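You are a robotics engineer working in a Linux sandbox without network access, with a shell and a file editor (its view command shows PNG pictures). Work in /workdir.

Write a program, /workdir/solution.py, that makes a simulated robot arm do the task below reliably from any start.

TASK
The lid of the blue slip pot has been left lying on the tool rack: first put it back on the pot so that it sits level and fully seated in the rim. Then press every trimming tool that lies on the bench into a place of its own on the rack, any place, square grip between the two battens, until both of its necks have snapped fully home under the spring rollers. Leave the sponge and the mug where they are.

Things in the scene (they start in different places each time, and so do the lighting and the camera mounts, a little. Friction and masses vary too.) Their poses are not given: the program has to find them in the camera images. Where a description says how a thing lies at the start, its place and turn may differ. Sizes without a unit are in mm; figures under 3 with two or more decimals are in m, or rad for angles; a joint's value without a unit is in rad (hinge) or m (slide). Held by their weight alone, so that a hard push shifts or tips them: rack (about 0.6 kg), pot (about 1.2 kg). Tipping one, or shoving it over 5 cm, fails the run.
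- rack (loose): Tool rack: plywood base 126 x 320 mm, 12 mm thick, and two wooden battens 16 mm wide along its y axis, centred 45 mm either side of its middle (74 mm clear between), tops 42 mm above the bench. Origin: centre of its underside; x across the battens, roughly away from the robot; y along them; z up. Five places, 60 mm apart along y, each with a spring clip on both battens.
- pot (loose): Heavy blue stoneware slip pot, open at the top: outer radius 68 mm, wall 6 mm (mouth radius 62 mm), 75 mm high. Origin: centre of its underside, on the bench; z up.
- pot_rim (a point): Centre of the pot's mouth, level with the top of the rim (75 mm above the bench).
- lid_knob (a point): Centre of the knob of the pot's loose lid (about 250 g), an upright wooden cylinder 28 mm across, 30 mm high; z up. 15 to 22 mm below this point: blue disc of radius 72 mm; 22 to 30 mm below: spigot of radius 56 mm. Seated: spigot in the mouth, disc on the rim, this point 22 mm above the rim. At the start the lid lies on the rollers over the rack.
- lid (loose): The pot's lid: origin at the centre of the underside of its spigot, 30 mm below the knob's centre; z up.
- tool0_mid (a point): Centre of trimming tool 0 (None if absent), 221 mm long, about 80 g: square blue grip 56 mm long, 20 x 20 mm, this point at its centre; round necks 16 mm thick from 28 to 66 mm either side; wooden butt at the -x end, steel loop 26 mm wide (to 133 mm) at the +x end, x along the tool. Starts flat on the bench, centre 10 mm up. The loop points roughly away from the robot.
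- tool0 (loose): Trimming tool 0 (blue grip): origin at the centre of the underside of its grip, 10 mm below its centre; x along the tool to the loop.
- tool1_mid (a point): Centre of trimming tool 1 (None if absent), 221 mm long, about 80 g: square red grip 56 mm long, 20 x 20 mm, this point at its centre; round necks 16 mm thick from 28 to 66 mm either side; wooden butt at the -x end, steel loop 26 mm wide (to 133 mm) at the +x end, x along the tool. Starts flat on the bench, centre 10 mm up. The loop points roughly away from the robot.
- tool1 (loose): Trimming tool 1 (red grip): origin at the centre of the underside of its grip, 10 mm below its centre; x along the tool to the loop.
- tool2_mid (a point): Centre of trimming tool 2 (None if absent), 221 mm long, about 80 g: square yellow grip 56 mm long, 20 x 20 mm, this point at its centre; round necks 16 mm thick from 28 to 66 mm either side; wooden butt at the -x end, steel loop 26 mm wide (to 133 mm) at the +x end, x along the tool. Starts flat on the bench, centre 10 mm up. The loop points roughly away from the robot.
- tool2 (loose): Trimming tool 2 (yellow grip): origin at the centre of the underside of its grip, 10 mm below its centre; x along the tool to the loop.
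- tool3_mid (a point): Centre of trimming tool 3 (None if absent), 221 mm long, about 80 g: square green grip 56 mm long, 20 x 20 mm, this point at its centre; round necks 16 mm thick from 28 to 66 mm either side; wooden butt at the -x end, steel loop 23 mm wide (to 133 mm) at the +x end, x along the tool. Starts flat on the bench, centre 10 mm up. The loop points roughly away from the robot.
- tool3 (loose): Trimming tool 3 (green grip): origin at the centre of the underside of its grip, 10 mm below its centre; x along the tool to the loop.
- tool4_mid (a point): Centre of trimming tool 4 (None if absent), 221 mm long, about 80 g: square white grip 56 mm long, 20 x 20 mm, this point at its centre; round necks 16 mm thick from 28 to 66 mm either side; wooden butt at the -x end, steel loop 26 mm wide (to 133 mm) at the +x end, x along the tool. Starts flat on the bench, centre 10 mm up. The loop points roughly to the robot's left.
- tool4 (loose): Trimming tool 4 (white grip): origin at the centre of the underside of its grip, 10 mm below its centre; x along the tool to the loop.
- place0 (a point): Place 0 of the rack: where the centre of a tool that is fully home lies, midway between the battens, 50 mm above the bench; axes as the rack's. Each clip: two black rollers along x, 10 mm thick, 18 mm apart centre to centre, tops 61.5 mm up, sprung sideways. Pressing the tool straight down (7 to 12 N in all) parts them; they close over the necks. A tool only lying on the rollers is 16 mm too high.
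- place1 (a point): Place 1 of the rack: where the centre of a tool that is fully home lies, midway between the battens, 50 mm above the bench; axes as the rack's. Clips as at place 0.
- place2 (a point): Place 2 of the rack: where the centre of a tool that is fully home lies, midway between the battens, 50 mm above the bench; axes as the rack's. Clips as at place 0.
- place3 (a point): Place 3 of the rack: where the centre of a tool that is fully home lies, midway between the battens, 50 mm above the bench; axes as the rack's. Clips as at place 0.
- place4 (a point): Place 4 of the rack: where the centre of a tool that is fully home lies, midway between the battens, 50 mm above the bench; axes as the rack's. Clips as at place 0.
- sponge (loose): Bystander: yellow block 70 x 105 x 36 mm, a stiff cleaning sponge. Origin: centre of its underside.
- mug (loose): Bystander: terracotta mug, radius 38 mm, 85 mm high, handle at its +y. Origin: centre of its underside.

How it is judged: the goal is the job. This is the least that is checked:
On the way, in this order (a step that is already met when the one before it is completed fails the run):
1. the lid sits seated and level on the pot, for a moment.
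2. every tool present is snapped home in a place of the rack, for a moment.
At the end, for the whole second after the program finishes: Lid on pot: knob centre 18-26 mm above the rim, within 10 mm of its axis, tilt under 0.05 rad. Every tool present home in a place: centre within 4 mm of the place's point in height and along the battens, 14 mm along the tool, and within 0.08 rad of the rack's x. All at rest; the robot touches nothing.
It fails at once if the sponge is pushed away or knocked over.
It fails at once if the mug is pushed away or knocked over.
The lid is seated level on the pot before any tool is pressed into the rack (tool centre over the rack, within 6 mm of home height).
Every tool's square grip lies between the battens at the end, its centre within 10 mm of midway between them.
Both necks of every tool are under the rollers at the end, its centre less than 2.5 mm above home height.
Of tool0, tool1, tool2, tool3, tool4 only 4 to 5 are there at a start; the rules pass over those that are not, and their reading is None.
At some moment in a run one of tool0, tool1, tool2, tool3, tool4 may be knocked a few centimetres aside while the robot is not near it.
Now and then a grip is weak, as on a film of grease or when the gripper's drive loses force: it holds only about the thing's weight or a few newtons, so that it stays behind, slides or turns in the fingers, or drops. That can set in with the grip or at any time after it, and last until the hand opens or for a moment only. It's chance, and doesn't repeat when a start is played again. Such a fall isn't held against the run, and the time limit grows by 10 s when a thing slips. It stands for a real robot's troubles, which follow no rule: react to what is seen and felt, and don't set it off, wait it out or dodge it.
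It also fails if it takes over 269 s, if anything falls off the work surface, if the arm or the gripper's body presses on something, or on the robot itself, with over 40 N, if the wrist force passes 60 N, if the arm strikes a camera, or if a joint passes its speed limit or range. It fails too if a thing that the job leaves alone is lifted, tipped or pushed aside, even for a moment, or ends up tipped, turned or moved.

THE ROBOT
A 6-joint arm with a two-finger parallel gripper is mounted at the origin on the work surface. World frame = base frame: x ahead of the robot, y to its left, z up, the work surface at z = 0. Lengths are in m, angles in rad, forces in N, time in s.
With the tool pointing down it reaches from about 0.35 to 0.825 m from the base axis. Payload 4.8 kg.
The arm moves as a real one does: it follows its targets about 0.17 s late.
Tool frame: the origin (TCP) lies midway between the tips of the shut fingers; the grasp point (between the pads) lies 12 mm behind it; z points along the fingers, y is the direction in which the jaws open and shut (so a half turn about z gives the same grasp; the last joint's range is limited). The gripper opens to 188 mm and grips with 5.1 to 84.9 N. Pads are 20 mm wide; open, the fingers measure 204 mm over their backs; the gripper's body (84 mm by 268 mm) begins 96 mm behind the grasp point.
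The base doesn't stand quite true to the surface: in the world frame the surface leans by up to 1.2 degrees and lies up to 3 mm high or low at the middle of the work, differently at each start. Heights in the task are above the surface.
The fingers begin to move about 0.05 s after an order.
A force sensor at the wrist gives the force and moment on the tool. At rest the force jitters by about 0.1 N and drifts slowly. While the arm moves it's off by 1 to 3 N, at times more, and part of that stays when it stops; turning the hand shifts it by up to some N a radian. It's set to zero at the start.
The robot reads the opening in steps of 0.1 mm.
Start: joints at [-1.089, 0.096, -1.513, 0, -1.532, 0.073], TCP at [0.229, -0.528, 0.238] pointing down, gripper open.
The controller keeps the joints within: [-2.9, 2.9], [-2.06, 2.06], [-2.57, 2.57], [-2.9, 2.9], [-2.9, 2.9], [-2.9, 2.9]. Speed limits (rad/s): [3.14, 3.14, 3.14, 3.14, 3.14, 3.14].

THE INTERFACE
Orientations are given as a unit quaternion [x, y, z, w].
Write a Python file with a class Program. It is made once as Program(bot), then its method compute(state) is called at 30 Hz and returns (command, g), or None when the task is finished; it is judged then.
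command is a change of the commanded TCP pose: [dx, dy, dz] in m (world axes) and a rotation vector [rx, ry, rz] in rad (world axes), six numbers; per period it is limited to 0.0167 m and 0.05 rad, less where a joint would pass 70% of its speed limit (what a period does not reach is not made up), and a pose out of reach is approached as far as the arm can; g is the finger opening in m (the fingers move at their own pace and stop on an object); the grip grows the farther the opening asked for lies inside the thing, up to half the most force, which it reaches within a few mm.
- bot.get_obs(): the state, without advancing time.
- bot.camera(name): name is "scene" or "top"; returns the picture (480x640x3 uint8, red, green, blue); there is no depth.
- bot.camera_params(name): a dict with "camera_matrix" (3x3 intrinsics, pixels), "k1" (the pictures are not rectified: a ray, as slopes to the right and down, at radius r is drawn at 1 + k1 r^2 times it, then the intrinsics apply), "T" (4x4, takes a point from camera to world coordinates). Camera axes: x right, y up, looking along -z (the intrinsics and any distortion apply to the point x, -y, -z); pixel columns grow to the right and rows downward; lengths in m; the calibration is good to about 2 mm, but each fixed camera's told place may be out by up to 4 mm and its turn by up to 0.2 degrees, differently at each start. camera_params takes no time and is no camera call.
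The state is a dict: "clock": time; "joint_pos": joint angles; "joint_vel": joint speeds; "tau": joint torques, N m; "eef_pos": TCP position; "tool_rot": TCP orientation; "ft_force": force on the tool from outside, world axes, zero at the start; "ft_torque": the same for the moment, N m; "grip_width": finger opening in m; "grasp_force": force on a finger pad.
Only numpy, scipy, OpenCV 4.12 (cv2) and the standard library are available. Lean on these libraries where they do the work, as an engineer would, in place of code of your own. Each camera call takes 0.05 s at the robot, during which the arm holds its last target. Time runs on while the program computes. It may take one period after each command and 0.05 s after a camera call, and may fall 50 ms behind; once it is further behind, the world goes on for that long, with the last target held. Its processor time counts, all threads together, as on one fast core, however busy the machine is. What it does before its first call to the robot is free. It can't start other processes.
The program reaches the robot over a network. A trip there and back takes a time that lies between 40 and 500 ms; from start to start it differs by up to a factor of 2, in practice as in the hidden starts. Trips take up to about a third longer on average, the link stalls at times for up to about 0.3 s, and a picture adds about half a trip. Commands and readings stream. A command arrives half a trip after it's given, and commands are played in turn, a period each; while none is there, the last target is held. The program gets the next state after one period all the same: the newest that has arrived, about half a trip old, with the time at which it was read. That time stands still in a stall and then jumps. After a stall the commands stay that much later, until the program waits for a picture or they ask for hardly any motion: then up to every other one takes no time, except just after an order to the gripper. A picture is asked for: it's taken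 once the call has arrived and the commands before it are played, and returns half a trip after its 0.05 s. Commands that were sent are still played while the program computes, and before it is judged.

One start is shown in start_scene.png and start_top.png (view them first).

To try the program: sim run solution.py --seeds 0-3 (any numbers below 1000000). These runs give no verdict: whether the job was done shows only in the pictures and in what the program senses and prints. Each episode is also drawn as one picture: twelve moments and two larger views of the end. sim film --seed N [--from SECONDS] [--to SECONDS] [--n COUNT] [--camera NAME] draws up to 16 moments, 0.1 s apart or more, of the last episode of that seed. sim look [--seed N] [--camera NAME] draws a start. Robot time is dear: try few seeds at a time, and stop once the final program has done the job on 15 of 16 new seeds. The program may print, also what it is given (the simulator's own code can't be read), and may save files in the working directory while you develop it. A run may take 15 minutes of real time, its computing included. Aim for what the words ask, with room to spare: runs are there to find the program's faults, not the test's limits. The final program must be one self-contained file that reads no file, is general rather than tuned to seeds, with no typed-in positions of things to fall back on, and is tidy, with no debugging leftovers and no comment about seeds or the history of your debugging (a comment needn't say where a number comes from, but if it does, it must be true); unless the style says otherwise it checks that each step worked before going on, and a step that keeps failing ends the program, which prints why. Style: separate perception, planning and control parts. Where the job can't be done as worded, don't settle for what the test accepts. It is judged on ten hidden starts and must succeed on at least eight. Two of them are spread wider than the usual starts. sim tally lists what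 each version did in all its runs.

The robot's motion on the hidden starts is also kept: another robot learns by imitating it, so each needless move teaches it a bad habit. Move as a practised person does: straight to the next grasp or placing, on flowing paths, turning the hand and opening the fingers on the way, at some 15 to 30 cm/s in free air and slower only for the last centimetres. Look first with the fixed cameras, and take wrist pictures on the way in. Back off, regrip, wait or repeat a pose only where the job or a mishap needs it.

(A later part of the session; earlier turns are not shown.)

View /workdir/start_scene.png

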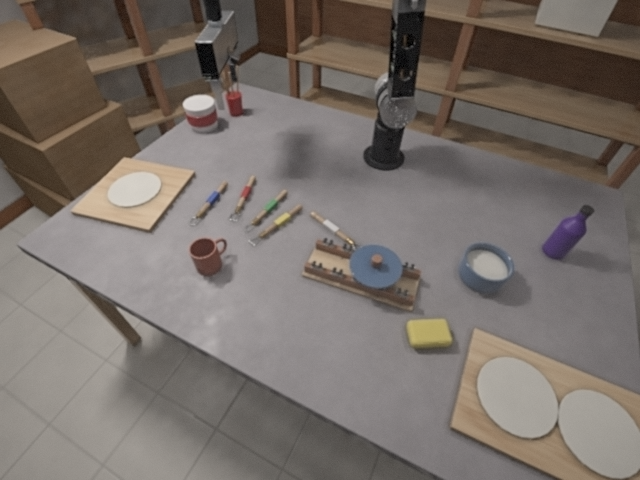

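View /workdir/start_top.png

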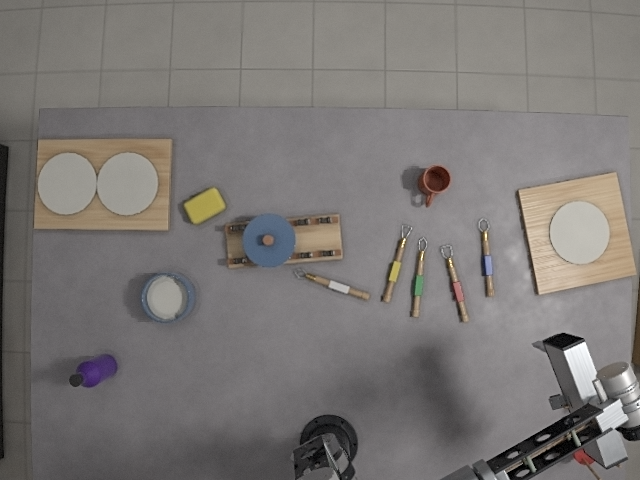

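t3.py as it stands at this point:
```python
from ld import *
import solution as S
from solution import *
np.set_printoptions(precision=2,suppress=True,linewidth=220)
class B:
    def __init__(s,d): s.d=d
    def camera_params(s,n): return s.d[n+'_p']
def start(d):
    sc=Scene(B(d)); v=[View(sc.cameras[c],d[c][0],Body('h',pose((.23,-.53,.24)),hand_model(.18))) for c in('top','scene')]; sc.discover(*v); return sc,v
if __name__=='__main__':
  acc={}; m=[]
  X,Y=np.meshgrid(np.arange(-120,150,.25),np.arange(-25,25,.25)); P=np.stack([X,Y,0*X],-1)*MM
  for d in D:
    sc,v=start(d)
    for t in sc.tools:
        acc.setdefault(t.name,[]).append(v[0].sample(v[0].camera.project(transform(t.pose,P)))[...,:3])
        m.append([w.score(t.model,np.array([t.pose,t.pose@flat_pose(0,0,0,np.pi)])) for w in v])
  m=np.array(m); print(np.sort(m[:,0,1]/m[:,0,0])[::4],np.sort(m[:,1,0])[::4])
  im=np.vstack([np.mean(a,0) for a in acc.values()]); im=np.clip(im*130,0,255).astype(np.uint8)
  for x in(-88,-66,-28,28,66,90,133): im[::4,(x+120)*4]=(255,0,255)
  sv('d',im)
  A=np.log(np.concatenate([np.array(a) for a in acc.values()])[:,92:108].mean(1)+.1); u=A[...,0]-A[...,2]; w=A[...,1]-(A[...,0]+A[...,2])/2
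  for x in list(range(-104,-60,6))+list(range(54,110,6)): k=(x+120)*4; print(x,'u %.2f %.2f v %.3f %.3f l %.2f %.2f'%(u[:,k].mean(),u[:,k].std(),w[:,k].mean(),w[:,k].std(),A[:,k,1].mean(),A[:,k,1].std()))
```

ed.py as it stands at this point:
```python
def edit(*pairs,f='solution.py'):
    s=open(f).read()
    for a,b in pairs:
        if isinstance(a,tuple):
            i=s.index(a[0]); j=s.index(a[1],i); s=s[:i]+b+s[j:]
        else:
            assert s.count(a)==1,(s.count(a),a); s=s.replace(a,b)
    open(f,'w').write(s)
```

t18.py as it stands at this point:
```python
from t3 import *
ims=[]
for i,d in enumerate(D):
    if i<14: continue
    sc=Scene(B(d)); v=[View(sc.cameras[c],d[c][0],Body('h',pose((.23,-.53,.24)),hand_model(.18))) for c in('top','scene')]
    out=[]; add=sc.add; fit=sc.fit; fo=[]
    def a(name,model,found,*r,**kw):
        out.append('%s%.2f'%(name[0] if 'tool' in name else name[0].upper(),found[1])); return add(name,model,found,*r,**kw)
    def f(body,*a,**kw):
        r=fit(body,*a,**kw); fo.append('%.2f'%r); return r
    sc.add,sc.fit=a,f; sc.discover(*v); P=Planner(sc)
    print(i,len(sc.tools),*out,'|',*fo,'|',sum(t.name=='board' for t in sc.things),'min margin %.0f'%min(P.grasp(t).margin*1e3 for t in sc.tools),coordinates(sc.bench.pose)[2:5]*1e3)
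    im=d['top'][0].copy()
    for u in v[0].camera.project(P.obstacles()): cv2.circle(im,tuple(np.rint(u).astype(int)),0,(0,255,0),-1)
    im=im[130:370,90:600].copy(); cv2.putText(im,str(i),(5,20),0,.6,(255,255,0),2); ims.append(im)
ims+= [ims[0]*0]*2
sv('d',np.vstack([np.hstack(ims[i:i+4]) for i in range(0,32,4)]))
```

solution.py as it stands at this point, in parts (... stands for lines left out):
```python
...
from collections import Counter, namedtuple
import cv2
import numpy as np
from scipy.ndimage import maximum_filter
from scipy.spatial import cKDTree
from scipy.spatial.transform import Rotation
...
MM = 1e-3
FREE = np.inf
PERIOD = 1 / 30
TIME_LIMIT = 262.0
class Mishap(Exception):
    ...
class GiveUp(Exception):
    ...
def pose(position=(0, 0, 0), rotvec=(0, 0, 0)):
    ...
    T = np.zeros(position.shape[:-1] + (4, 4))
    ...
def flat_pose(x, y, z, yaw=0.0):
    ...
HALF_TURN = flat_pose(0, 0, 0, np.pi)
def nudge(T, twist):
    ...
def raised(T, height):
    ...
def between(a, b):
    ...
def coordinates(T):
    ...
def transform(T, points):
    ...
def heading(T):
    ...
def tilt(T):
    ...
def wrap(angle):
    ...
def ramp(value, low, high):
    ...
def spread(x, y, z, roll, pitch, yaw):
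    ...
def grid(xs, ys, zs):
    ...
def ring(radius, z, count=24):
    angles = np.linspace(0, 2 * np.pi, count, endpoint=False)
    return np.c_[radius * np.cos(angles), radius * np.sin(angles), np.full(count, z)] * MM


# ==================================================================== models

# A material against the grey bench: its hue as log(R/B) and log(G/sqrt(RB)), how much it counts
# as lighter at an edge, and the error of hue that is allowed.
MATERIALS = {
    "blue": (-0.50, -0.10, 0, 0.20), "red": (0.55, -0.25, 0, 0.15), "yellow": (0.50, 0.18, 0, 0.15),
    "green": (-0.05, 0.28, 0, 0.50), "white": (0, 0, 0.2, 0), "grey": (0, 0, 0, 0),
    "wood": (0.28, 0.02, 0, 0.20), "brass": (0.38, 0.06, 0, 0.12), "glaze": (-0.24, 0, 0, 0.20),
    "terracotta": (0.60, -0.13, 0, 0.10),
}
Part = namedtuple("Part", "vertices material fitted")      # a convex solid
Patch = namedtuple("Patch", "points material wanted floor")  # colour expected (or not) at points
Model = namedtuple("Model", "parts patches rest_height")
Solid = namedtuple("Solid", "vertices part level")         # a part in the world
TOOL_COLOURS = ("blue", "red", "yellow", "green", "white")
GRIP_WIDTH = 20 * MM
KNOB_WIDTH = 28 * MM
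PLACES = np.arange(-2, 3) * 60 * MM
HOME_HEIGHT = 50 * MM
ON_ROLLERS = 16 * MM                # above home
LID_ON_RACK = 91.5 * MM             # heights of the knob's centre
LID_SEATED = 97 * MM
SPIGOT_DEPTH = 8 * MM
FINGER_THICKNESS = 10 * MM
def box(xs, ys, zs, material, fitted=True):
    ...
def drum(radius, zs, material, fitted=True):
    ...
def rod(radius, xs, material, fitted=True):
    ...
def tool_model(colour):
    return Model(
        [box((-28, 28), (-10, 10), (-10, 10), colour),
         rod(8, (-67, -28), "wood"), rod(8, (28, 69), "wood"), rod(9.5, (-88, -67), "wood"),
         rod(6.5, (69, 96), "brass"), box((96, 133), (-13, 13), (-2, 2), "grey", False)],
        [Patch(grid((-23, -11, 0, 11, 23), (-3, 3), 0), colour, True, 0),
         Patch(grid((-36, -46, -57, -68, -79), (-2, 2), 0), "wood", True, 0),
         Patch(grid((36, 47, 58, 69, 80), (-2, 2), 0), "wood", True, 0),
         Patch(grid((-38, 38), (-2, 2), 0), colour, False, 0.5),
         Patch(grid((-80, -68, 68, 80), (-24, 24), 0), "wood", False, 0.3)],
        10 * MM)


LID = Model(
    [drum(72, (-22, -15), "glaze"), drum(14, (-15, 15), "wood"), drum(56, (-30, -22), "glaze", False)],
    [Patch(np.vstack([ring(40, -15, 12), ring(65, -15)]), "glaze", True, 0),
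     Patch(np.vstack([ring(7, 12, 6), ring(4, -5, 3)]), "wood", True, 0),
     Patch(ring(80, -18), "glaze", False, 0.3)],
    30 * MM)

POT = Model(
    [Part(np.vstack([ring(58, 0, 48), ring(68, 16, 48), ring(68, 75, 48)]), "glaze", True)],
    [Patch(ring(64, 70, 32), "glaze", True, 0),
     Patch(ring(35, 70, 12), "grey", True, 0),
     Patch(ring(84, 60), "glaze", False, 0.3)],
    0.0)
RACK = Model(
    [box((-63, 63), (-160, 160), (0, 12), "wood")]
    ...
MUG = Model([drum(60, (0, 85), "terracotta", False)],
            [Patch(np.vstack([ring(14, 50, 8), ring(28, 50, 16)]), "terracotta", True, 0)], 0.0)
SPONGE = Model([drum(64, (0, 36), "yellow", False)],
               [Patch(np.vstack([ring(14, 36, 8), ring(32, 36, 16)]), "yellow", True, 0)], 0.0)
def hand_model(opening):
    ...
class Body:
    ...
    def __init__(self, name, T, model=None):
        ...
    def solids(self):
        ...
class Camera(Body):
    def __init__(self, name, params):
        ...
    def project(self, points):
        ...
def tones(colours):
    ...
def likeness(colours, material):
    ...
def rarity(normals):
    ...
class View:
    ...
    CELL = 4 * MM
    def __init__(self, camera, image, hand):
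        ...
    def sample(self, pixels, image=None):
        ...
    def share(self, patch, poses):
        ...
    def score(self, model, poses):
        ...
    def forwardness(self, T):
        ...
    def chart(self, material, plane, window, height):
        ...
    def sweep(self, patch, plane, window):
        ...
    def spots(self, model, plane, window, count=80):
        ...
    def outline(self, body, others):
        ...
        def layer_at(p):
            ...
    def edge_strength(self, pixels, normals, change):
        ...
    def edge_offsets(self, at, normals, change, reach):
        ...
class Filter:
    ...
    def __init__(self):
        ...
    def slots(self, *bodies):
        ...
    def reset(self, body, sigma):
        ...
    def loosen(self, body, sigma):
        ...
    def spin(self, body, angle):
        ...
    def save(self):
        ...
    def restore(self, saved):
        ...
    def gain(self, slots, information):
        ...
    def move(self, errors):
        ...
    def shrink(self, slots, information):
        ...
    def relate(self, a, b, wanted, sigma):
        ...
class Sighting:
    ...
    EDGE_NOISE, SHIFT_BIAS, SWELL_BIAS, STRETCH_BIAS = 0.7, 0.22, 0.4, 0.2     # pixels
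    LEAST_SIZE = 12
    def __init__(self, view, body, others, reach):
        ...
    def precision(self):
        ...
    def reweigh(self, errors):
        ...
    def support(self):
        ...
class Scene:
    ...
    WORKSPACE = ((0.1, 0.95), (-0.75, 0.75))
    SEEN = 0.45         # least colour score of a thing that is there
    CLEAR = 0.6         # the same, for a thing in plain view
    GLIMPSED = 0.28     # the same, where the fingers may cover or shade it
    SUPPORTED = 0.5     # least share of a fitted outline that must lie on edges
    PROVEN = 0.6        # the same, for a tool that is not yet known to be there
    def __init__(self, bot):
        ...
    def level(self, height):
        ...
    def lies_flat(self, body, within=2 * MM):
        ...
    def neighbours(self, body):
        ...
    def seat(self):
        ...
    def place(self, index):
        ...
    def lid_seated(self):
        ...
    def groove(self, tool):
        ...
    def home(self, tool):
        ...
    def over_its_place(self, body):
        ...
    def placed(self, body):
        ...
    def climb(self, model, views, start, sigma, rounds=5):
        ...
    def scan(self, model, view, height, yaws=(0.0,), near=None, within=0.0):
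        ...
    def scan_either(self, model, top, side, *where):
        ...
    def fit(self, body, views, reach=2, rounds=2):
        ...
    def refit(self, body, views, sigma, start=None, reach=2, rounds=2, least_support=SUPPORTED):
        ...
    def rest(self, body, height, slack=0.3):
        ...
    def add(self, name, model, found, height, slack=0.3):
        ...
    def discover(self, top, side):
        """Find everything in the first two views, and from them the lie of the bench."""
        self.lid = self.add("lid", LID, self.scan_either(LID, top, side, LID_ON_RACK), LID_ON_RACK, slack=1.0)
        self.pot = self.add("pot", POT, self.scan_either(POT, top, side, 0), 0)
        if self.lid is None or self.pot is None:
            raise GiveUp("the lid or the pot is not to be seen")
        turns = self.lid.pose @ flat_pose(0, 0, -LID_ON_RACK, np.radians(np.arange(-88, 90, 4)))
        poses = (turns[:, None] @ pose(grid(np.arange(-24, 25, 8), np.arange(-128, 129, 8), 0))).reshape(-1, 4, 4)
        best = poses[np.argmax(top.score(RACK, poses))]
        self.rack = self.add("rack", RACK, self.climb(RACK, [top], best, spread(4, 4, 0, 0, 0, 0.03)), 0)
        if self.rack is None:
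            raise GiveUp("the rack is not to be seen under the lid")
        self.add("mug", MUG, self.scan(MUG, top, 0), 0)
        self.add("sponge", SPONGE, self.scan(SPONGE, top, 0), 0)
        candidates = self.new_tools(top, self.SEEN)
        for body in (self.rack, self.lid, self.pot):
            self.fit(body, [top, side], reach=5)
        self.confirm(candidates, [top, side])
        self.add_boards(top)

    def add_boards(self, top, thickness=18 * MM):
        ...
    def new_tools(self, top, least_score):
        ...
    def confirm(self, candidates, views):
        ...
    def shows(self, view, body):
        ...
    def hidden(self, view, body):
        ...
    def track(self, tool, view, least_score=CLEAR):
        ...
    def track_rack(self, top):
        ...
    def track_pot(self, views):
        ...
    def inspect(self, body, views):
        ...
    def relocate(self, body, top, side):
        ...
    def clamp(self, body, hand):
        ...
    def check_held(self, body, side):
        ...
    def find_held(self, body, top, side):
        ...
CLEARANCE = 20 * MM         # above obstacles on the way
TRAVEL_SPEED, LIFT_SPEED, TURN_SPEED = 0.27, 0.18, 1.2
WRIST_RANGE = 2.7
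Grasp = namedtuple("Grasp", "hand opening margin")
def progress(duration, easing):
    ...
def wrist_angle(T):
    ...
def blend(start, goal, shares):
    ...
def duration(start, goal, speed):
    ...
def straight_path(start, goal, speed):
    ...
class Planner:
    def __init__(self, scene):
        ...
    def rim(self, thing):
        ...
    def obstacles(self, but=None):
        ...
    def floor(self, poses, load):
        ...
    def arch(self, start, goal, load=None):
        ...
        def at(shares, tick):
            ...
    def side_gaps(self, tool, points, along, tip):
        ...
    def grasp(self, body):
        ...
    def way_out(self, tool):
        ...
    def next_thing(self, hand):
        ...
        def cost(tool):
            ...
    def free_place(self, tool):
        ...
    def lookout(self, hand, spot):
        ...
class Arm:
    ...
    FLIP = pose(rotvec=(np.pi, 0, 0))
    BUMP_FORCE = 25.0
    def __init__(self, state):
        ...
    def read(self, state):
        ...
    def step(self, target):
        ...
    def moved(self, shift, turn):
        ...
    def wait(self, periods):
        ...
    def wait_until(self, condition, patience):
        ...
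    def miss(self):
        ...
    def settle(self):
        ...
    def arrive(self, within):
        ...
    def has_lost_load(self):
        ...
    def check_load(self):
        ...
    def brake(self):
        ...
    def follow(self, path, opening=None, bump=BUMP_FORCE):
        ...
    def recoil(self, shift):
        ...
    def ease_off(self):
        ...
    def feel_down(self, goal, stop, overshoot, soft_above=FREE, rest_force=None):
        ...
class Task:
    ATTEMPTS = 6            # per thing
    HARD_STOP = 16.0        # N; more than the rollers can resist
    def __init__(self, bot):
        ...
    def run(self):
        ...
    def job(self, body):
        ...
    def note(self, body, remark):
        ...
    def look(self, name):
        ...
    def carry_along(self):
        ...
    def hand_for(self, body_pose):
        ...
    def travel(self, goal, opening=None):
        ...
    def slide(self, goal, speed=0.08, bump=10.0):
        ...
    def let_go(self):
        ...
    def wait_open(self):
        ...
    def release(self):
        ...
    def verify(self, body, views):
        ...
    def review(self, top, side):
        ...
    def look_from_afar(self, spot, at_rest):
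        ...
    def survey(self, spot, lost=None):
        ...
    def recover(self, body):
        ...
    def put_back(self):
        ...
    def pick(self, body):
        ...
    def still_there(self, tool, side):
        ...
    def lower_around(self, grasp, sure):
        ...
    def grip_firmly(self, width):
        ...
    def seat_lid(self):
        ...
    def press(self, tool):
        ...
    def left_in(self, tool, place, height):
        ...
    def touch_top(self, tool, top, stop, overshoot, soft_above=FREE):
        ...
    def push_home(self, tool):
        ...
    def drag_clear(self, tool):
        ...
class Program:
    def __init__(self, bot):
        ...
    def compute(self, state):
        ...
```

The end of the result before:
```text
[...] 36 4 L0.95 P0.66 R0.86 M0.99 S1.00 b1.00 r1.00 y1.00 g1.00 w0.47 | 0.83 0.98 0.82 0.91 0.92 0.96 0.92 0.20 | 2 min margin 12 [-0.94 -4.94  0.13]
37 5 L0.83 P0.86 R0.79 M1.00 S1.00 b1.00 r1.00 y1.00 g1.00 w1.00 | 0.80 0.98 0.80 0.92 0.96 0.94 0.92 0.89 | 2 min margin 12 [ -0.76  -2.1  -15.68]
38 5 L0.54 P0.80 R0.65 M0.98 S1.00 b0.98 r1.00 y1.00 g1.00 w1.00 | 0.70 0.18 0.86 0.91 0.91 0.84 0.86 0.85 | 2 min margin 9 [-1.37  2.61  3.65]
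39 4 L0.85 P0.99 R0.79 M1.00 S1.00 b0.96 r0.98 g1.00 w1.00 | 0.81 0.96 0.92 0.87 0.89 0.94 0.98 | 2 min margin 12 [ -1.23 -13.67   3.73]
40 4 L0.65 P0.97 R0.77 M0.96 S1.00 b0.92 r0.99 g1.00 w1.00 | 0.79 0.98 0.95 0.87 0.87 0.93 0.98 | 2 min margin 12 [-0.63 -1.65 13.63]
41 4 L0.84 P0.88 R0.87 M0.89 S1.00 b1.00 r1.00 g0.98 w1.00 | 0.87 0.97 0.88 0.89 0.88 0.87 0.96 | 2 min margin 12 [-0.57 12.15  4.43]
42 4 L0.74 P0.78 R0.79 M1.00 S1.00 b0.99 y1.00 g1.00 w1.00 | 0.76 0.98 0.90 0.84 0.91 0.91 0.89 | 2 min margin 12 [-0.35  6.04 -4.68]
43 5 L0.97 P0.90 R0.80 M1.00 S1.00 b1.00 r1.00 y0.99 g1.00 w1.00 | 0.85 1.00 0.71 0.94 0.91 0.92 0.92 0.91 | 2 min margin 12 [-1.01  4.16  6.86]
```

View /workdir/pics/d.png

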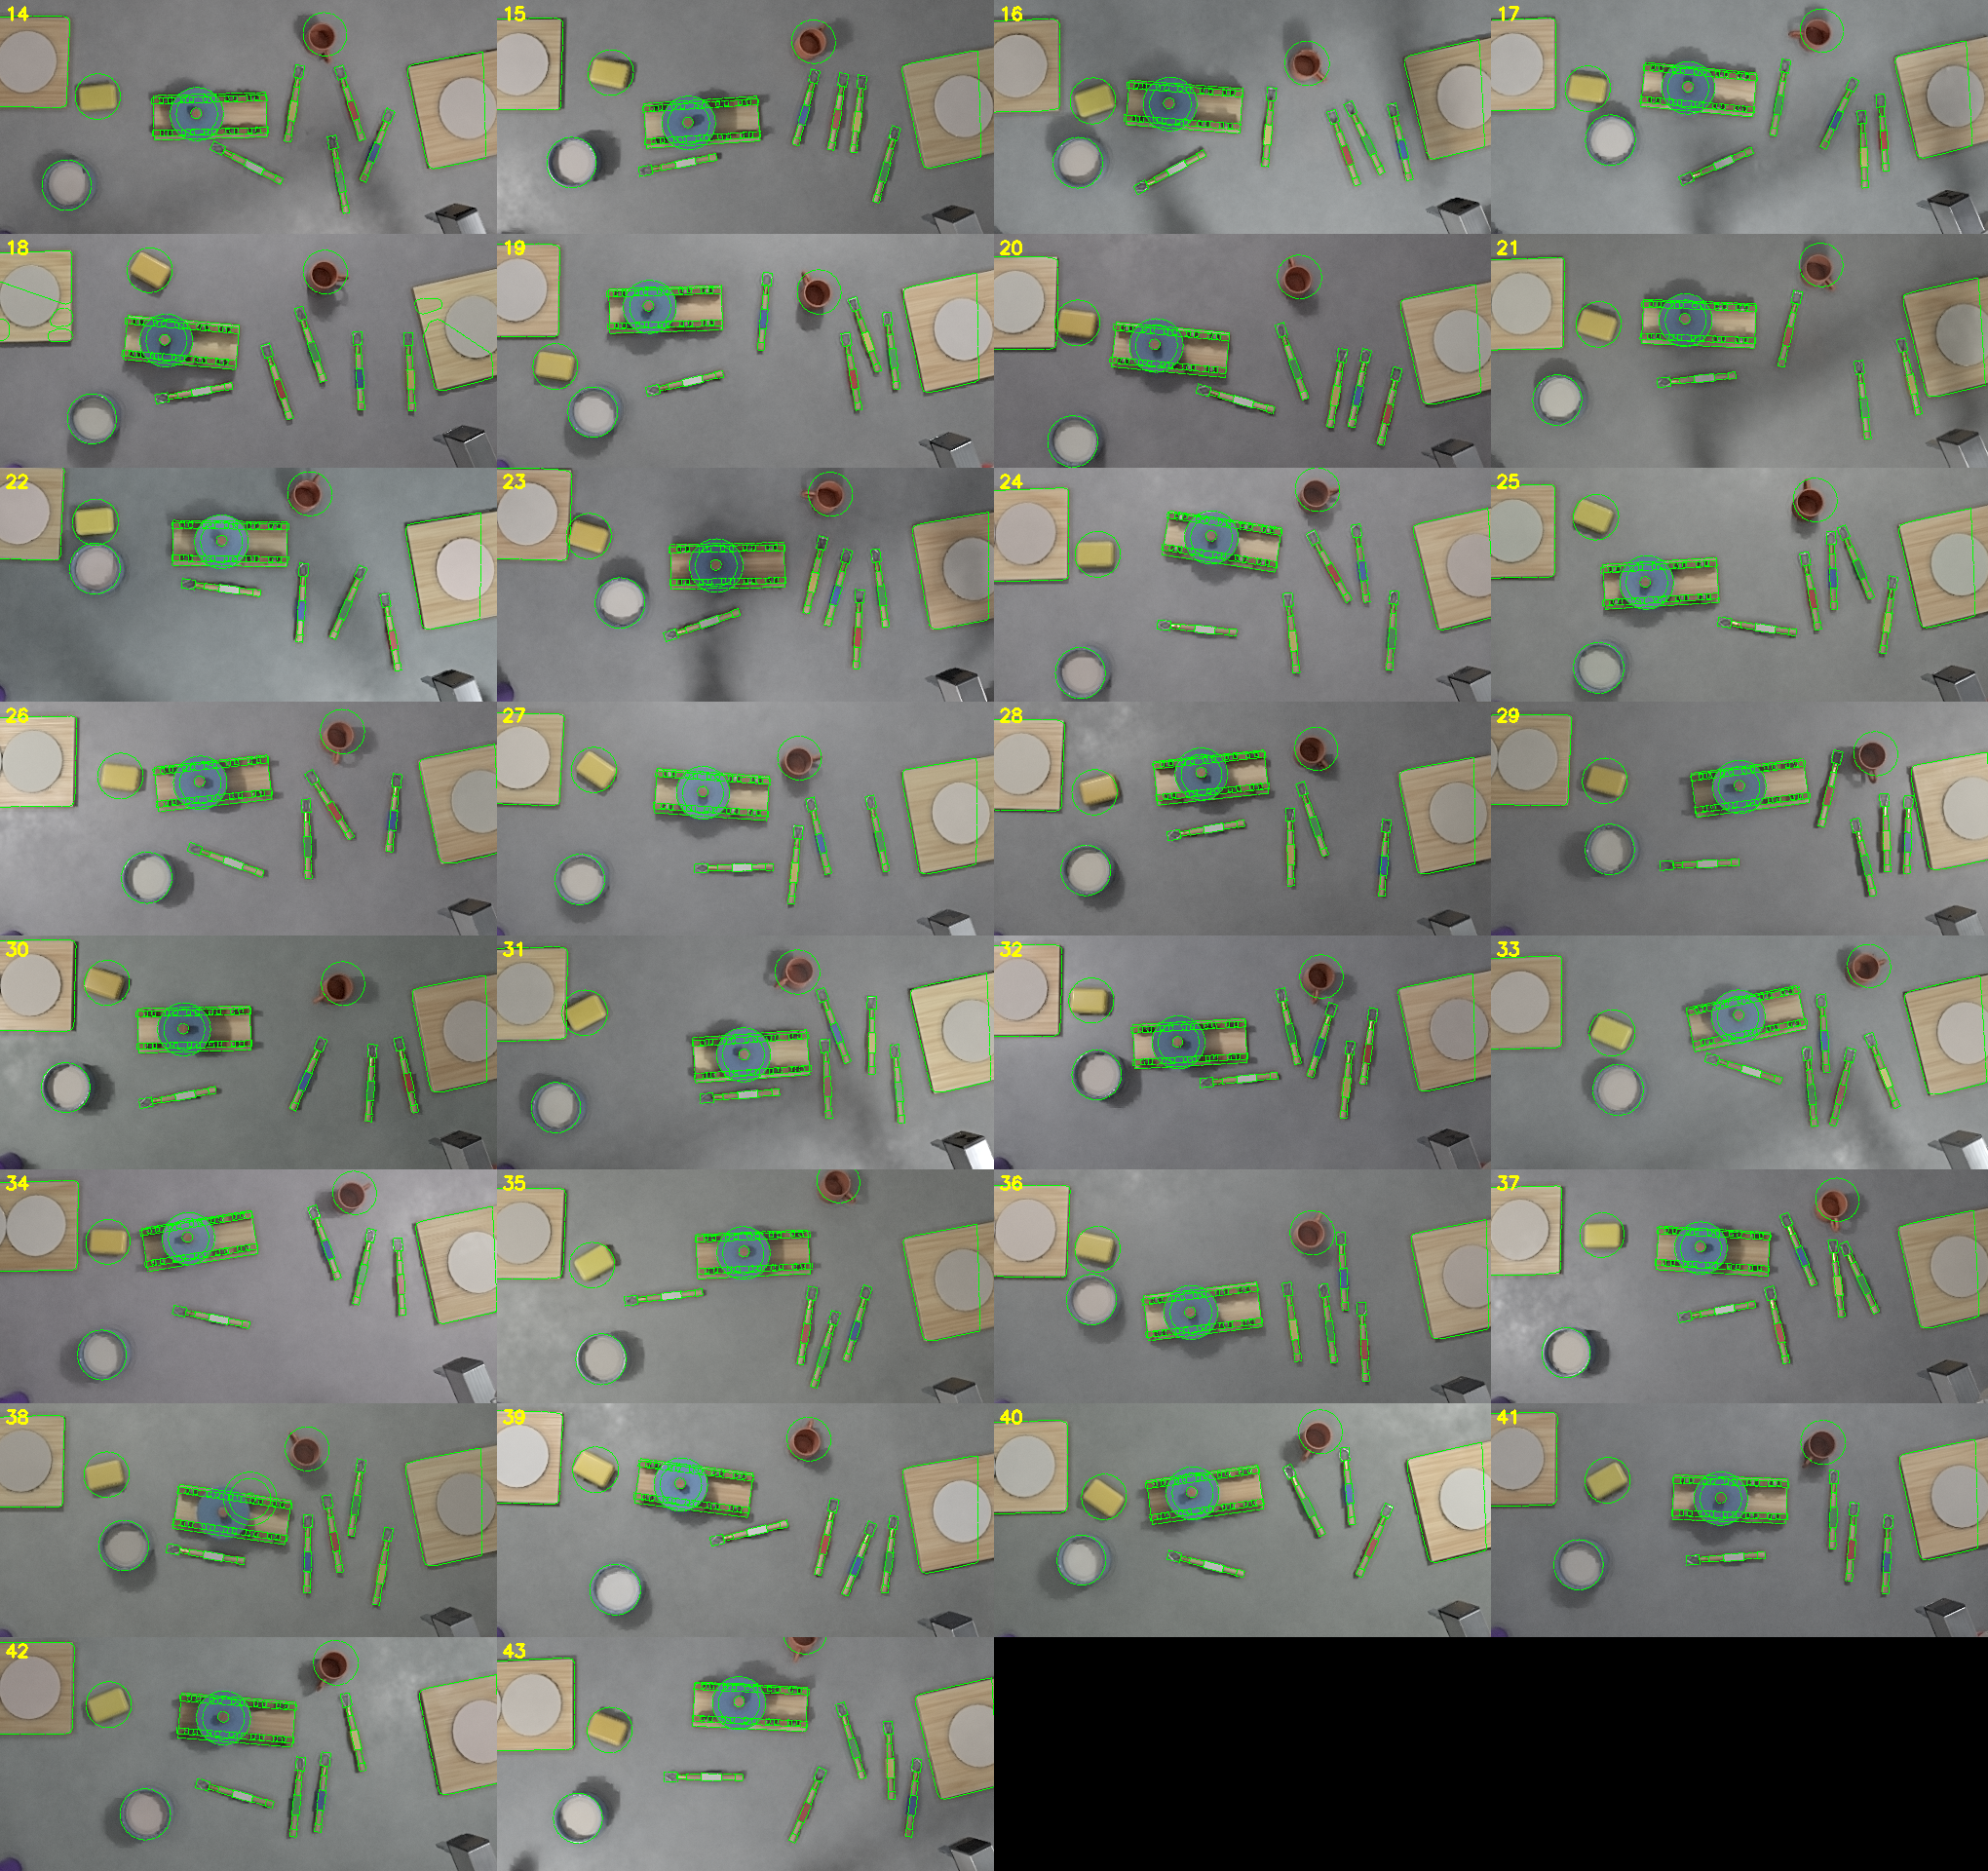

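```bash
cd /workdir && cat > t19.py <<'EOF'
from t3 import *
ims=[]
for i,d in enumerate(D):
    sc,v=start(d); T=sc.lid.pose
    if i==38:
        p=np.array([[0,0,0]]); T=max((T@pose((x,y,0)) for x in np.arange(-.08,.02,.002) for y in np.arange(0,.1,.002)),key=lambda T:v[0].share(LID.patches[0],T[None])[0]-v[0].share(LID.patches[2],T[None])[0])
    c=v[0].sample(v[0].camera.project(transform(T,ring(4,12,6)))); k=np.mean(tones(c),axis=1)
    c=v[0].sample(v[0].camera.project(transform(T,ring(45,-15,12)))); g=np.mean(tones(c),axis=1)
    c=v[0].sample(v[0].camera.project(transform(sc.pot.pose,POT.patches[0].points))); q=np.mean(tones(c),axis=1)
    print(i,*[np.array([w.share(p,T[None])[0] for p in LID.patches]) for w in v],'knob',k[:2],'disc',g[:2],'pot',np.array([v[0].share(p,sc.pot.pose[None])[0] for p in POT.patches]),q[:2])
    if i in(38,33,40,27):
        u=v[0].camera.project(T[None,:3,3])[0].astype(int); ims.append(cv2.resize(d['top'][0][u[1]-40:u[1]+40,u[0]-40:u[0]+40],None,fx=5,fy=5))
sv('d',np.hstack(ims))
EOF
python3 t19.py
```

View /workdir/pics/d.png

```text
0 [1.   0.79 0.  ] [0.96 0.45 0.01] knob [ 0.49 -0.04] disc [-0.37  0.01] pot [0.53 1.   0.  ] [-0.12 -0.01]
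1 [1.   0.88 0.  ] [0.97 0.71 0.06] knob [ 0.43 -0.02] disc [-0.35  0.03] pot [0.79 1.   0.  ] [-0.16  0.02]
2 [1. 1. 0.] [0.97 0.82 0.04] knob [ 0.49 -0.01] disc [-0.42  0.03] pot [0.71 1.   0.  ] [-0.14  0.01]
3 [1.   0.66 0.02] [0.27 0.19 0.  ] knob [ 0.45 -0.04] disc [-0.38 -0.  ] pot [0.73 1.   0.01] [-0.15 -0.02]
4 [1.   0.98 0.  ] [1.   0.76 0.03] knob [ 0.42 -0.01] disc [-0.42  0.03] pot [0.36 1.   0.  ] [-0.1  0. ]
5 [1.   0.95 0.  ] [0.97 0.75 0.05] knob [ 0.4  -0.02] disc [-0.32  0.01] pot [0.65 1.   0.  ] [-0.13 -0.  ]
6 [1.   0.9  0.03] [0.61 0.45 0.  ] knob [ 0.4  -0.02] disc [-0.38  0.  ] pot [0.82 1.   0.  ] [-0.16 -0.  ]
7 [1.   0.82 0.  ] [1.   0.6  0.01] knob [ 0.42 -0.03] disc [-0.42  0.  ] pot [0.66 1.   0.  ] [-0.13  0.  ]
8 [1.   0.99 0.  ] [1.   0.81 0.04] knob [ 0.4  -0.01] disc [-0.37  0.02] pot [0.82 1.   0.  ] [-0.16  0.01]
9 [1.   0.89 0.  ] [0.98 0.45 0.  ] knob [ 0.43 -0.02] disc [-0.36  0.01] pot [0.74 1.   0.  ] [-0.15  0.  ]
10 [1.   0.71 0.01] [0.99 0.45 0.  ] knob [ 0.45 -0.04] disc [-0.36 -0.01] pot [0.45 1.   0.  ] [-0.11 -0.  ]
11 [1.   0.79 0.  ] [0.1  0.55 0.  ] knob [ 0.48 -0.03] disc [-0.4  -0.01] pot [0.82 1.   0.  ] [-0.18 -0.03]
12 [1. 1. 0.] [0.97 0.73 0.01] knob [ 0.49 -0.01] disc [-0.38  0.  ] pot [0.62 1.   0.02] [-0.13  0.  ]
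13 [1.   0.61 0.  ] [0.95 0.3  0.  ] knob [ 0.45 -0.05] disc [-0.37 -0.02] pot [0.22 1.   0.  ] [-0.1  -0.02]
14 [1.   0.71 0.01] [0.94 0.14 0.01] knob [ 0.45 -0.04] disc [-0.39  0.02] pot [0.89 1.   0.01] [-0.17  0.  ]
15 [1.   0.85 0.  ] [0.99 0.61 0.03] knob [ 0.47 -0.03] disc [-0.4  -0.01] pot [0.68 1.   0.  ] [-0.14 -0.01]
16 [1.   0.67 0.04] [0.69 0.17 0.  ] knob [ 0.43 -0.04] disc [-0.41 -0.01] pot [0.92 1.   0.03] [-0.18 -0.02]
17 [1.   0.73 0.  ] [0.32 0.27 0.  ] knob [ 0.43 -0.03] disc [-0.37 -0.01] pot [0.7 1.  0. ] [-0.14 -0.01]
18 [1. 1. 0.] [1.   0.96 0.02] knob [ 0.42 -0.01] disc [-0.38  0.02] pot [0.52 1.   0.  ] [-0.12  0.01]
19 [1.   0.9  0.01] [1.   0.76 0.01] knob [ 0.39 -0.02] disc [-0.38  0.03] pot [0.73 1.   0.  ] [-0.15  0.  ]
20 [1.   0.95 0.  ] [1.   0.83 0.02] knob [ 0.43 -0.02] disc [-0.35  0.01] pot [0.72 1.   0.  ] [-0.14  0.  ]
21 [1.   0.56 0.  ] [0.19 0.   0.  ] knob [ 0.35 -0.04] disc [-0.36 -0.02] pot [0.72 1.   0.  ] [-0.14 -0.01]
22 [1.   0.57 0.01] [0.64 0.08 0.  ] knob [ 0.45 -0.05] disc [-0.31 -0.02] pot [0.71 1.   0.  ] [-0.16 -0.02]
23 [1.   0.58 0.03] [0.77 0.09 0.01] knob [ 0.45 -0.05] disc [-0.41 -0.02] pot [0.88 1.   0.  ] [-0.17 -0.02]
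24 [1.   0.85 0.  ] [1.   0.84 0.  ] knob [ 0.35 -0.02] disc [-0.32  0.01] pot [0.52 1.   0.  ] [-0.12 -0.  ]
25 [1.   0.63 0.  ] [1.   0.47 0.03] knob [ 0.37 -0.03] disc [-0.36 -0.01] pot [0.89 1.   0.  ] [-0.17 -0.01]
26 [1.   0.81 0.  ] [0.96 0.48 0.  ] knob [ 0.34 -0.02] disc [-0.36  0.01] pot [0.59 1.   0.  ] [-0.13  0.  ]
27 [1.   0.48 0.  ] [0.99 0.56 0.03] knob [ 0.36 -0.05] disc [-0.29 -0.  ] pot [0.56 1.   0.  ] [-0.12 -0.01]
28 [1. 1. 0.] [1.   1.   0.01] knob [0.43 0.02] disc [-0.35  0.02] pot [0.46 1.   0.  ] [-0.11  0.01]
29 [1.   0.86 0.  ] [0.99 0.75 0.02] knob [ 0.35 -0.02] disc [-0.3   0.01] pot [0.75 1.   0.  ] [-0.15  0.  ]
30 [1.   0.59 0.  ] [0.93 0.34 0.01] knob [ 0.49 -0.05] disc [-0.38 -0.01] pot [0.25 1.   0.01] [-0.11 -0.02]
31 [1.   0.87 0.  ] [0.81 0.14 0.01] knob [ 0.36 -0.02] disc [-0.34 -0.02] pot [0.88 1.   0.01] [-0.17 -0.01]
32 [1.   0.97 0.  ] [0.92 0.73 0.01] knob [ 0.47 -0.02] disc [-0.36  0.02] pot [0.45 1.   0.  ] [-0.11  0.  ]
33 [1.   0.34 0.  ] [0.37 0.03 0.  ] knob [ 0.3  -0.05] disc [-0.28 -0.  ] pot [0.63 1.   0.  ] [-0.13 -0.01]
34 [1. 1. 0.] [1. 1. 0.] knob [0.43 0.  ] disc [-0.28  0.02] pot [0.91 1.   0.  ] [-0.18  0.01]
35 [1.   0.63 0.  ] [0.97 0.43 0.03] knob [ 0.39 -0.04] disc [-0.35 -0.01] pot [0.25 1.   0.  ] [-0.09 -0.01]
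36 [1.   0.88 0.  ] [0.94 0.81 0.09] knob [ 0.44 -0.02] disc [-0.32 -0.01] pot [0.29 1.   0.  ] [-0.09 -0.01]
37 [1.  0.7 0. ] [1.   0.42 0.02] knob [ 0.44 -0.04] disc [-0.41  0.01] pot [0.41 1.   0.04] [-0.1 -0. ]
38 [1.   0.21 0.  ] [0.98 0.17 0.04] knob [ 0.33 -0.06] disc [-0.36  0.  ] pot [0.56 1.   0.  ] [-0.12 -0.01]
39 [1.   0.73 0.03] [1.   0.43 0.04] knob [ 0.41 -0.03] disc [-0.4  -0.01] pot [0.87 1.   0.  ] [-0.17 -0.02]
40 [1.   0.4  0.01] [1.   0.2  0.02] knob [ 0.43 -0.06] disc [-0.39 -0.01] pot [0.92 1.   0.  ] [-0.18 -0.01]
41 [1.  0.7 0. ] [0.97 0.64 0.04] knob [ 0.41 -0.03] disc [-0.34 -0.01] pot [0.68 1.   0.  ] [-0.14 -0.01]
42 [1.   0.55 0.  ] [0.97 0.22 0.02] knob [ 0.39 -0.04] disc [-0.4  -0.02] pot [0.6 1.  0. ] [-0.17 -0.03]
43 [1.   0.94 0.  ] [0.99 0.64 0.01] knob [ 0.43 -0.02] disc [-0.39 -0.  ] pot [0.65 1.   0.01] [-0.14 -0.01]
```

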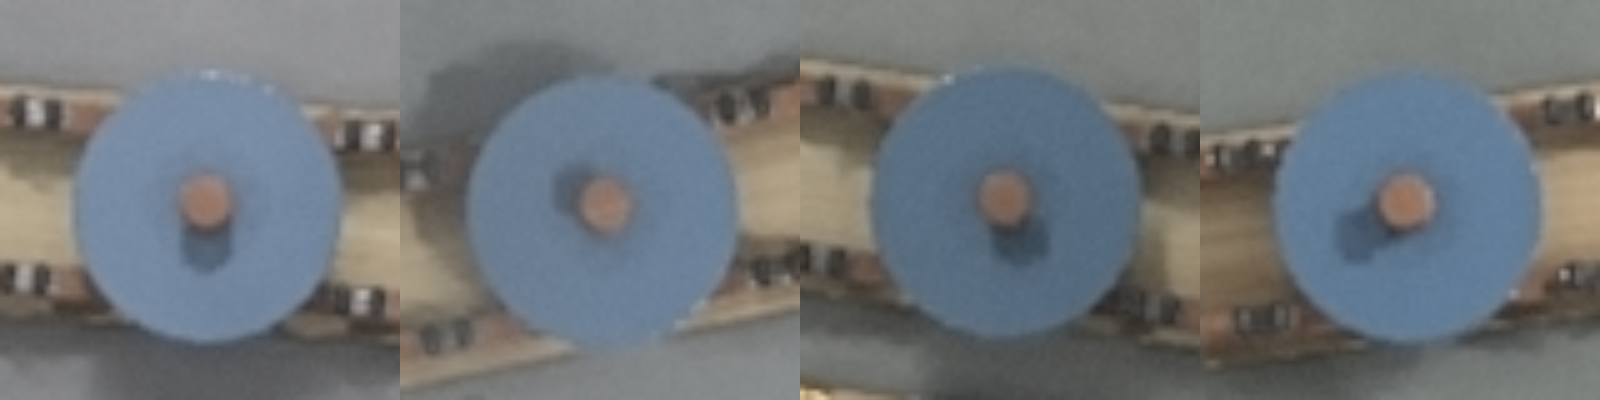

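```bash
cd /workdir && cat > e14.py <<'EOF'
from ed import edit
edit(
("""    "terracotta": (0.60, -0.13, 0, 0.10),
""","""    "terracotta": (0.60, -0.13, 0, 0.10), "red wood": (0.34, -0.03, 0, 0.30), "rim": (-0.18, 0, 0, 0.30),
"""),
("""ring(4, -5, 3)]), "wood", True, 0),""","""ring(4, -5, 3)]), "red wood", True, 0),"""),
("""[Patch(ring(64, 70, 32), "glaze", True, 0),""","""[Patch(ring(64, 70, 32), "rim", True, 0),"""),
("""            self.fit(body, [top, side], reach=5)
""","""            if self.fit(body, [top, side], reach=5) < 0.6 * self.SUPPORTED:
                raise GiveUp(f"the {body.name}'s outline is not to be made out")
"""),
)
EOF
python3 e14.py; sed -i 's/if i<14: continue/pass/; s/^sv(.d.*//' t18.py; python3 t18.py | cut -c1-150; python3 - <<'EOF'
from t3 import *
import pickle,glob
# scan error, fallback view, and sensitivity to colour casts / washed-out colour
def run(d,f):
    sc=Scene(B(d)); v=[View(sc.cameras[c],f(d[c][0]),Body('h',pose((.23,-.53,.24)),hand_model(.18))) for c in('top','scene')]; sc.discover(*v); return sc,v
base=[run(d,lambda x:x) for d in D]
E=np.array([[np.linalg.norm(sc.scan(m,w,h)[0][:2,3]-b.pose[:2,3])*1e3 for m,h,b in((LID,LID_ON_RACK,sc.lid),(POT,0,sc.pot)) for w in v] for sc,v in base]); print(np.sort(E,0)[[22,-4,-3,-2,-1]])
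g=lambda x:x.astype(float).mean(2,keepdims=True)
for n,f in dict(pale=lambda x:(g(x)+.7*(x-g(x))).astype(np.uint8),dark=lambda x:np.clip(x*.5+np.random.normal(0,1.5,x.shape),0,255).astype(np.uint8),bright=lambda x:np.clip(x*1.4,0,255).astype(np.uint8)).items():
    bad=[]
    for i,d in enumerate(D):
        try: sc,_=run(d,f)
        except GiveUp as e: bad.append((i,str(e))); continue
        a={t.name:t.pose for t in base[i][0].things if t.name!='board'}; b={t.name:t.pose for t in sc.things if t.name!='board'}
        if set(a)!=set(b): bad.append((i,set(a)^set(b))); continue
        e={k:round(np.linalg.norm(a[k][:3,3]-b[k][:3,3])*1e3,1) for k in a}; e={k:x for k,x in e.items() if x>(25 if k in('mug','sponge') else 3)}
        if e: bad.append((i,e))
    print(n,bad)
EOF
```

```text
0 4 L1.00 P0.96 R0.86 M1.00 S1.00 b0.96 y1.00 g0.98 w1.00 | 0.86 0.99 0.75 0.95 0.92 0.94 0.94 | 2 min margin 12 [ 0.39 13.32  0.14]
1 4 L1.00 P1.00 R0.74 M1.00 S1.00 b1.00 r1.00 y0.56 g1.00 w1.00 | 0.84 1.00 0.67 0.93 0.93 0.14 0.93 0.93 | 5 min margin 12 [-1.53  0.26  8.28]
2 4 L1.00 P1.00 R0.87 M1.00 S1.00 b1.00 r1.00 y1.00 g1.00 w0.49 | 0.84 0.99 0.82 0.94 0.96 0.95 0.92 0.16 | 2 min margin 12 [-1.04 14.2  -8.14]
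3 4 L1.00 P0.99 R0.79 M1.00 S1.00 b1.00 r0.99 y1.00 g1.00 w0.58 | 0.82 0.94 0.70 0.93 0.90 0.86 0.92 0.17 | 2 min margin 12 [ 0.02 -1.5   2.94]
4 4 L1.00 P0.96 R0.76 M0.98 S1.00 b1.00 r1.00 y1.00 g1.00 w0.48 | 0.82 0.97 0.75 0.92 0.95 0.94 0.92 0.27 | 2 min margin 12 [-0.53 14.53  3.36]
5 5 L1.00 P0.99 R0.89 M0.99 S1.00 b1.00 r1.00 y0.99 g1.00 w1.00 | 0.85 1.00 0.80 0.90 0.96 0.93 0.95 0.94 | 2 min margin 12 [ -1.47   4.27 -21.71]
6 5 L1.00 P1.00 R0.85 M1.00 S1.00 b0.98 r1.00 y1.00 g1.00 w1.00 | 0.84 0.99 0.74 0.84 0.92 0.93 0.92 0.87 | 2 min margin 12 [-1.06  3.84  4.19]
7 4 L1.00 P1.00 R0.83 M1.00 S1.00 b0.99 r1.00 y0.99 g1.00 w0.59 | 0.71 0.98 0.85 0.92 0.95 0.86 0.92 0.42 | 2 min margin 12 [-0.52 -1.71  8.33]
8 4 L1.00 P1.00 R0.83 M1.00 S1.00 b1.00 r1.00 y0.99 g1.00 w0.51 | 0.88 0.97 0.77 0.91 0.94 0.89 0.94 0.11 | 2 min margin 12 [-0.3  10.95 -6.28]
9 5 L1.00 P0.99 R0.85 M1.00 S1.00 b1.00 r1.00 y1.00 g1.00 w1.00 | 0.80 0.99 0.70 0.82 0.85 0.85 0.89 0.92 | 2 min margin 12 [-1.08 -6.58  0.22]
10 4 L1.00 P0.93 R0.79 M1.00 S1.00 b1.00 r1.00 g1.00 w1.00 | 0.81 0.98 0.71 0.96 0.98 0.94 0.92 | 2 min margin 9 [-1.17  7.39  7.58]
11 4 L1.00 P1.00 R0.87 M1.00 S1.00 b0.95 r0.98 y1.00 w1.00 | 0.78 0.96 0.80 0.85 0.92 0.81 0.91 | 2 min margin 12 [-1.16 -3.93 -6.68]
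12 4 L1.00 P0.96 R0.87 M1.00 S1.00 b0.46 r1.00 y0.99 g0.98 w1.00 | 0.87 0.99 0.76 0.00 0.93 0.87 0.90 0.96 | 2 min margin 11 [-0.41 -7.8  -2.48]
13 5 L1.00 P0.84 R0.83 M1.00 S0.93 b1.00 r1.00 y0.88 g1.00 w1.00 | 0.82 1.00 0.65 0.96 0.95 0.93 0.95 0.87 | 2 min margin 12 [-1.34  8.95 -5.66]
14 5 L1.00 P1.00 R0.79 M1.00 S1.00 b1.00 r1.00 y1.00 g1.00 w1.00 | 0.76 0.99 0.84 0.86 0.91 0.92 0.82 0.86 | 2 min margin 12 [-1.53  8.79 -9.93]
15 5 L1.00 P1.00 R0.76 M1.00 S1.00 b1.00 r1.00 y0.97 g1.00 w1.00 | 0.75 1.00 0.77 0.92 0.91 0.93 0.96 0.90 | 2 min margin 8 [-1.58 -0.57  1.79]
16 5 L0.99 P0.99 R0.77 M1.00 S1.00 b0.97 r1.00 y1.00 g1.00 w1.00 | 0.75 0.93 0.81 0.84 0.92 0.88 0.87 0.93 | 2 min margin 12 [ -1.31 -10.45  -6.25]
17 5 L1.00 P0.99 R0.86 M1.00 S1.00 b0.96 r1.00 y1.00 g1.00 w1.00 | 0.76 0.99 0.71 0.82 0.90 0.81 0.86 0.89 | 2 min margin 12 [ -1.07  -5.56 -15.17]
18 5 L1.00 P0.94 R0.66 M1.00 S1.00 b1.00 r1.00 y1.00 g1.00 w1.00 | 0.89 0.91 0.82 0.92 0.95 0.85 0.89 0.96 | 6 min margin 12 [-0.51  3.16 -5.76]
19 5 L1.00 P0.99 R0.79 M1.00 S1.00 b1.00 r1.00 y0.97 g0.97 w1.00 | 0.90 0.96 0.90 0.88 0.91 0.90 0.87 0.98 | 2 min margin 11 [-0.51 -1.82  8.28]
20 5 L1.00 P1.00 R0.79 M1.00 S1.00 b1.00 r1.00 y0.97 g0.99 w1.00 | 0.87 0.96 0.77 0.92 0.95 0.90 0.92 0.96 | 2 min margin 12 [-0.61  5.72 -1.14]
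21 4 L1.00 P1.00 R0.79 M1.00 S1.00 r1.00 y1.00 g0.99 w0.92 | 0.79 1.00 0.71 0.85 0.86 0.85 0.88 | 2 min margin 6 [ -1.64  -4.44 -15.75]
22 4 L1.00 P0.99 R0.87 M1.00 S1.00 b1.00 r1.00 g0.99 w1.00 | 0.83 0.96 0.75 0.90 0.80 0.89 0.93 | 2 min margin 12 [-0.29  7.77 -1.11]
23 5 L0.99 P1.00 R0.87 M1.00 S1.00 b1.00 r1.00 y0.98 g1.00 w1.00 | 0.74 0.99 0.78 0.84 0.89 0.89 0.86 0.90 | 2 min margin 12 [-1.08  1.74  0.8 ]
24 5 L1.00 P0.95 R0.84 M0.96 S1.00 b1.00 r1.00 y1.00 g1.00 w1.00 | 0.79 0.97 0.84 0.90 0.90 0.91 0.92 0.91 | 2 min margin 12 [-0.35 -2.31 10.23]
25 5 L1.00 P1.00 R0.79 M1.00 S1.00 b1.00 r1.00 y1.00 g1.00 w1.00 | 0.85 0.97 0.90 0.80 0.90 0.79 0.87 0.88 | 2 min margin 12 [-1.77 -3.55  1.22]
26 4 L1.00 P0.99 R0.79 M1.00 S1.00 b1.00 r1.00 g1.00 w1.00 | 0.80 0.97 0.88 0.94 0.92 0.94 0.87 | 2 min margin 12 [  0.42  -6.79 -17.91]
27 4 L1.00 P0.95 R0.87 M0.97 S1.00 b1.00 y1.00 g1.00 w1.00 | 0.80 0.98 0.87 0.89 0.92 0.82 0.90 | 2 min margin 12 [-1.32 -1.29 -8.81]
28 4 L1.00 P0.95 R0.85 M0.99 S0.98 b1.00 y0.99 g1.00 w1.00 | 0.81 0.98 0.90 0.94 0.96 0.92 0.98 | 2 min margin 12 [-1.63 -6.67  9.84]
29 5 L1.00 P0.98 R0.81 M0.91 S1.00 b0.88 r1.00 y1.00 g0.98 w1.00 | 0.83 0.97 0.85 0.83 0.91 0.83 0.88 0.93 | 2 min margin 11 [-1.19  9.88 -8.83]
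30 4 L1.00 P0.91 R0.87 M1.00 S0.96 b1.00 r0.99 g1.00 w1.00 | 0.80 0.99 0.73 0.93 0.94 0.92 0.89 | 2 min margin 12 [ 0.26 -7.55 -5.44]
31 5 L1.00 P1.00 R0.86 M0.90 S1.00 b0.96 r0.89 y0.99 g0.84 w1.00 | 0.84 0.99 0.84 0.87 0.92 0.85 0.85 0.97 | 2 min margin 9 [ -0.9  -10.59  -2.49]
32 5 L1.00 P0.94 R0.87 M1.00 S1.00 b1.00 r1.00 y1.00 g0.99 w1.00 | 0.83 0.97 0.74 0.90 0.91 0.93 0.95 0.94 | 2 min margin 9 [-0.08 -7.79  2.67]
33 5 L1.00 P0.96 R0.79 M1.00 S1.00 b1.00 r0.99 y1.00 g0.99 w1.00 | 0.70 0.94 0.79 0.86 0.82 0.78 0.90 0.88 | 2 min margin 12 [-1.48  4.54  2.49]
34 4 L1.00 P1.00 R0.77 M0.87 S1.00 b0.97 r0.88 y0.50 g0.97 w1.00 | 0.83 0.99 0.92 0.89 0.85 0.21 0.85 0.87 | 2 min margin 12 [ -1.18  10.48 -10.25]
35 4 L1.00 P0.87 R0.86 M1.00 S1.00 b1.00 r1.00 g1.00 w1.00 | 0.80 1.00 0.75 0.93 0.93 0.94 0.86 | 2 min margin 12 [-1.18 -7.82  2.42]
36 4 L1.00 P0.85 R0.86 M0.99 S1.00 b1.00 r1.00 y1.00 g1.00 w0.47 | 0.85 0.99 0.82 0.94 0.93 0.94 0.92 0.18 | 2 min margin 12 [-0.95 -5.02 -0.08]
37 5 L1.00 P0.93 R0.79 M1.00 S1.00 b1.00 r1.00 y1.00 g1.00 w1.00 | 0.78 0.98 0.81 0.91 0.96 0.93 0.92 0.91 | 2 min margin 12 [ -0.76  -2.39 -15.72]
38 5 L1.00 P0.97 R0.87 M0.98 S1.00 b0.98 r1.00 y1.00 g1.00 w1.00 | 0.81 1.00 0.87 0.89 0.91 0.87 0.87 0.94 | 2 min margin 9 [-0.99  1.73  6.48]
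39 4 L1.00 P1.00 R0.79 M1.00 S1.00 b0.96 r0.98 g1.00 w1.00 | 0.80 0.96 0.92 0.87 0.93 0.92 0.98 | 2 min margin 12 [ -1.24 -13.23   3.54]
40 4 L1.00 P1.00 R0.77 M0.96 S1.00 b0.92 r0.99 g1.00 w1.00 | 0.78 0.98 0.94 0.88 0.86 0.94 0.96 | 2 min margin 12 [-0.62 -1.91 13.74]
41 4 L1.00 P0.98 R0.87 M0.89 S1.00 b1.00 r1.00 g0.98 w1.00 | 0.87 0.96 0.88 0.89 0.88 0.87 0.97 | 2 min margin 12 [-0.63 12.27  4.45]
42 4 L1.00 P0.98 R0.78 M1.00 S1.00 b0.99 y1.00 g1.00 w1.00 | 0.75 0.99 0.90 0.88 0.90 0.89 0.90 | 2 min margin 12 [-0.32  5.56 -4.74]
43 5 L1.00 P0.98 R0.80 M1.00 S1.00 b1.00 r1.00 y0.99 g1.00 w1.00 | 0.85 1.00 0.72 0.94 0.90 0.92 0.94 0.91 | 2 min margin 12 [-1.02  4.52  6.43]
[[ 1.32  0.98  3.67  2.45]
 [ 2.17  3.8   5.37  7.24]
 [ 2.19  3.98  5.51  8.45]
 [ 2.31 87.2   5.61  9.29]
 [ 2.54 91.68  6.66 20.15]]
pale [(1, {'pot': np.float64(3.8)}), (28, {'sponge': np.float64(32.5)})]
dark [(0, {'green tool'}), (8, {'green tool': np.float64(3.4)}), (14, {'green tool': np.float64(4.8), 'white tool': np.float64(4.2)}), (16, {'blue tool': np.float64(4.6), 'red tool': np.float64(3.1), 'green tool': np.float64(3.2)}), (17, {'yellow tool': np.float64(3.7)}), (18, {'yellow tool'}), (19, {'blue tool', 'green tool'}), (21, {'red tool'}), (24, {'green tool'}), (25, {'green tool'}), (29, {'yellow tool'}), (30, {'green tool'}), (31, {'red tool'}), (33, {'red tool', 'white tool'}), (34, {'green tool'}), (36, {'red tool'}), (37, {'pot': np.float64(4.6)}), (38, {'red tool'}), (42, {'green tool'})]
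bright [(1, {'blue tool': np.float64(3.9)}), (8, {'sponge': np.float64(27.0)}), (11, {'yellow tool': np.float64(3.6)}), (12, {'red tool': np.float64(4.2), 'yellow tool': np.float64(4.8), 'green tool': np.float64(3.8)}), (22, {'red tool': np.float64(3.4)}), (28, {'sponge': np.float64(38.5)}), (43, {'sponge': np.float64(26.2)})]
```

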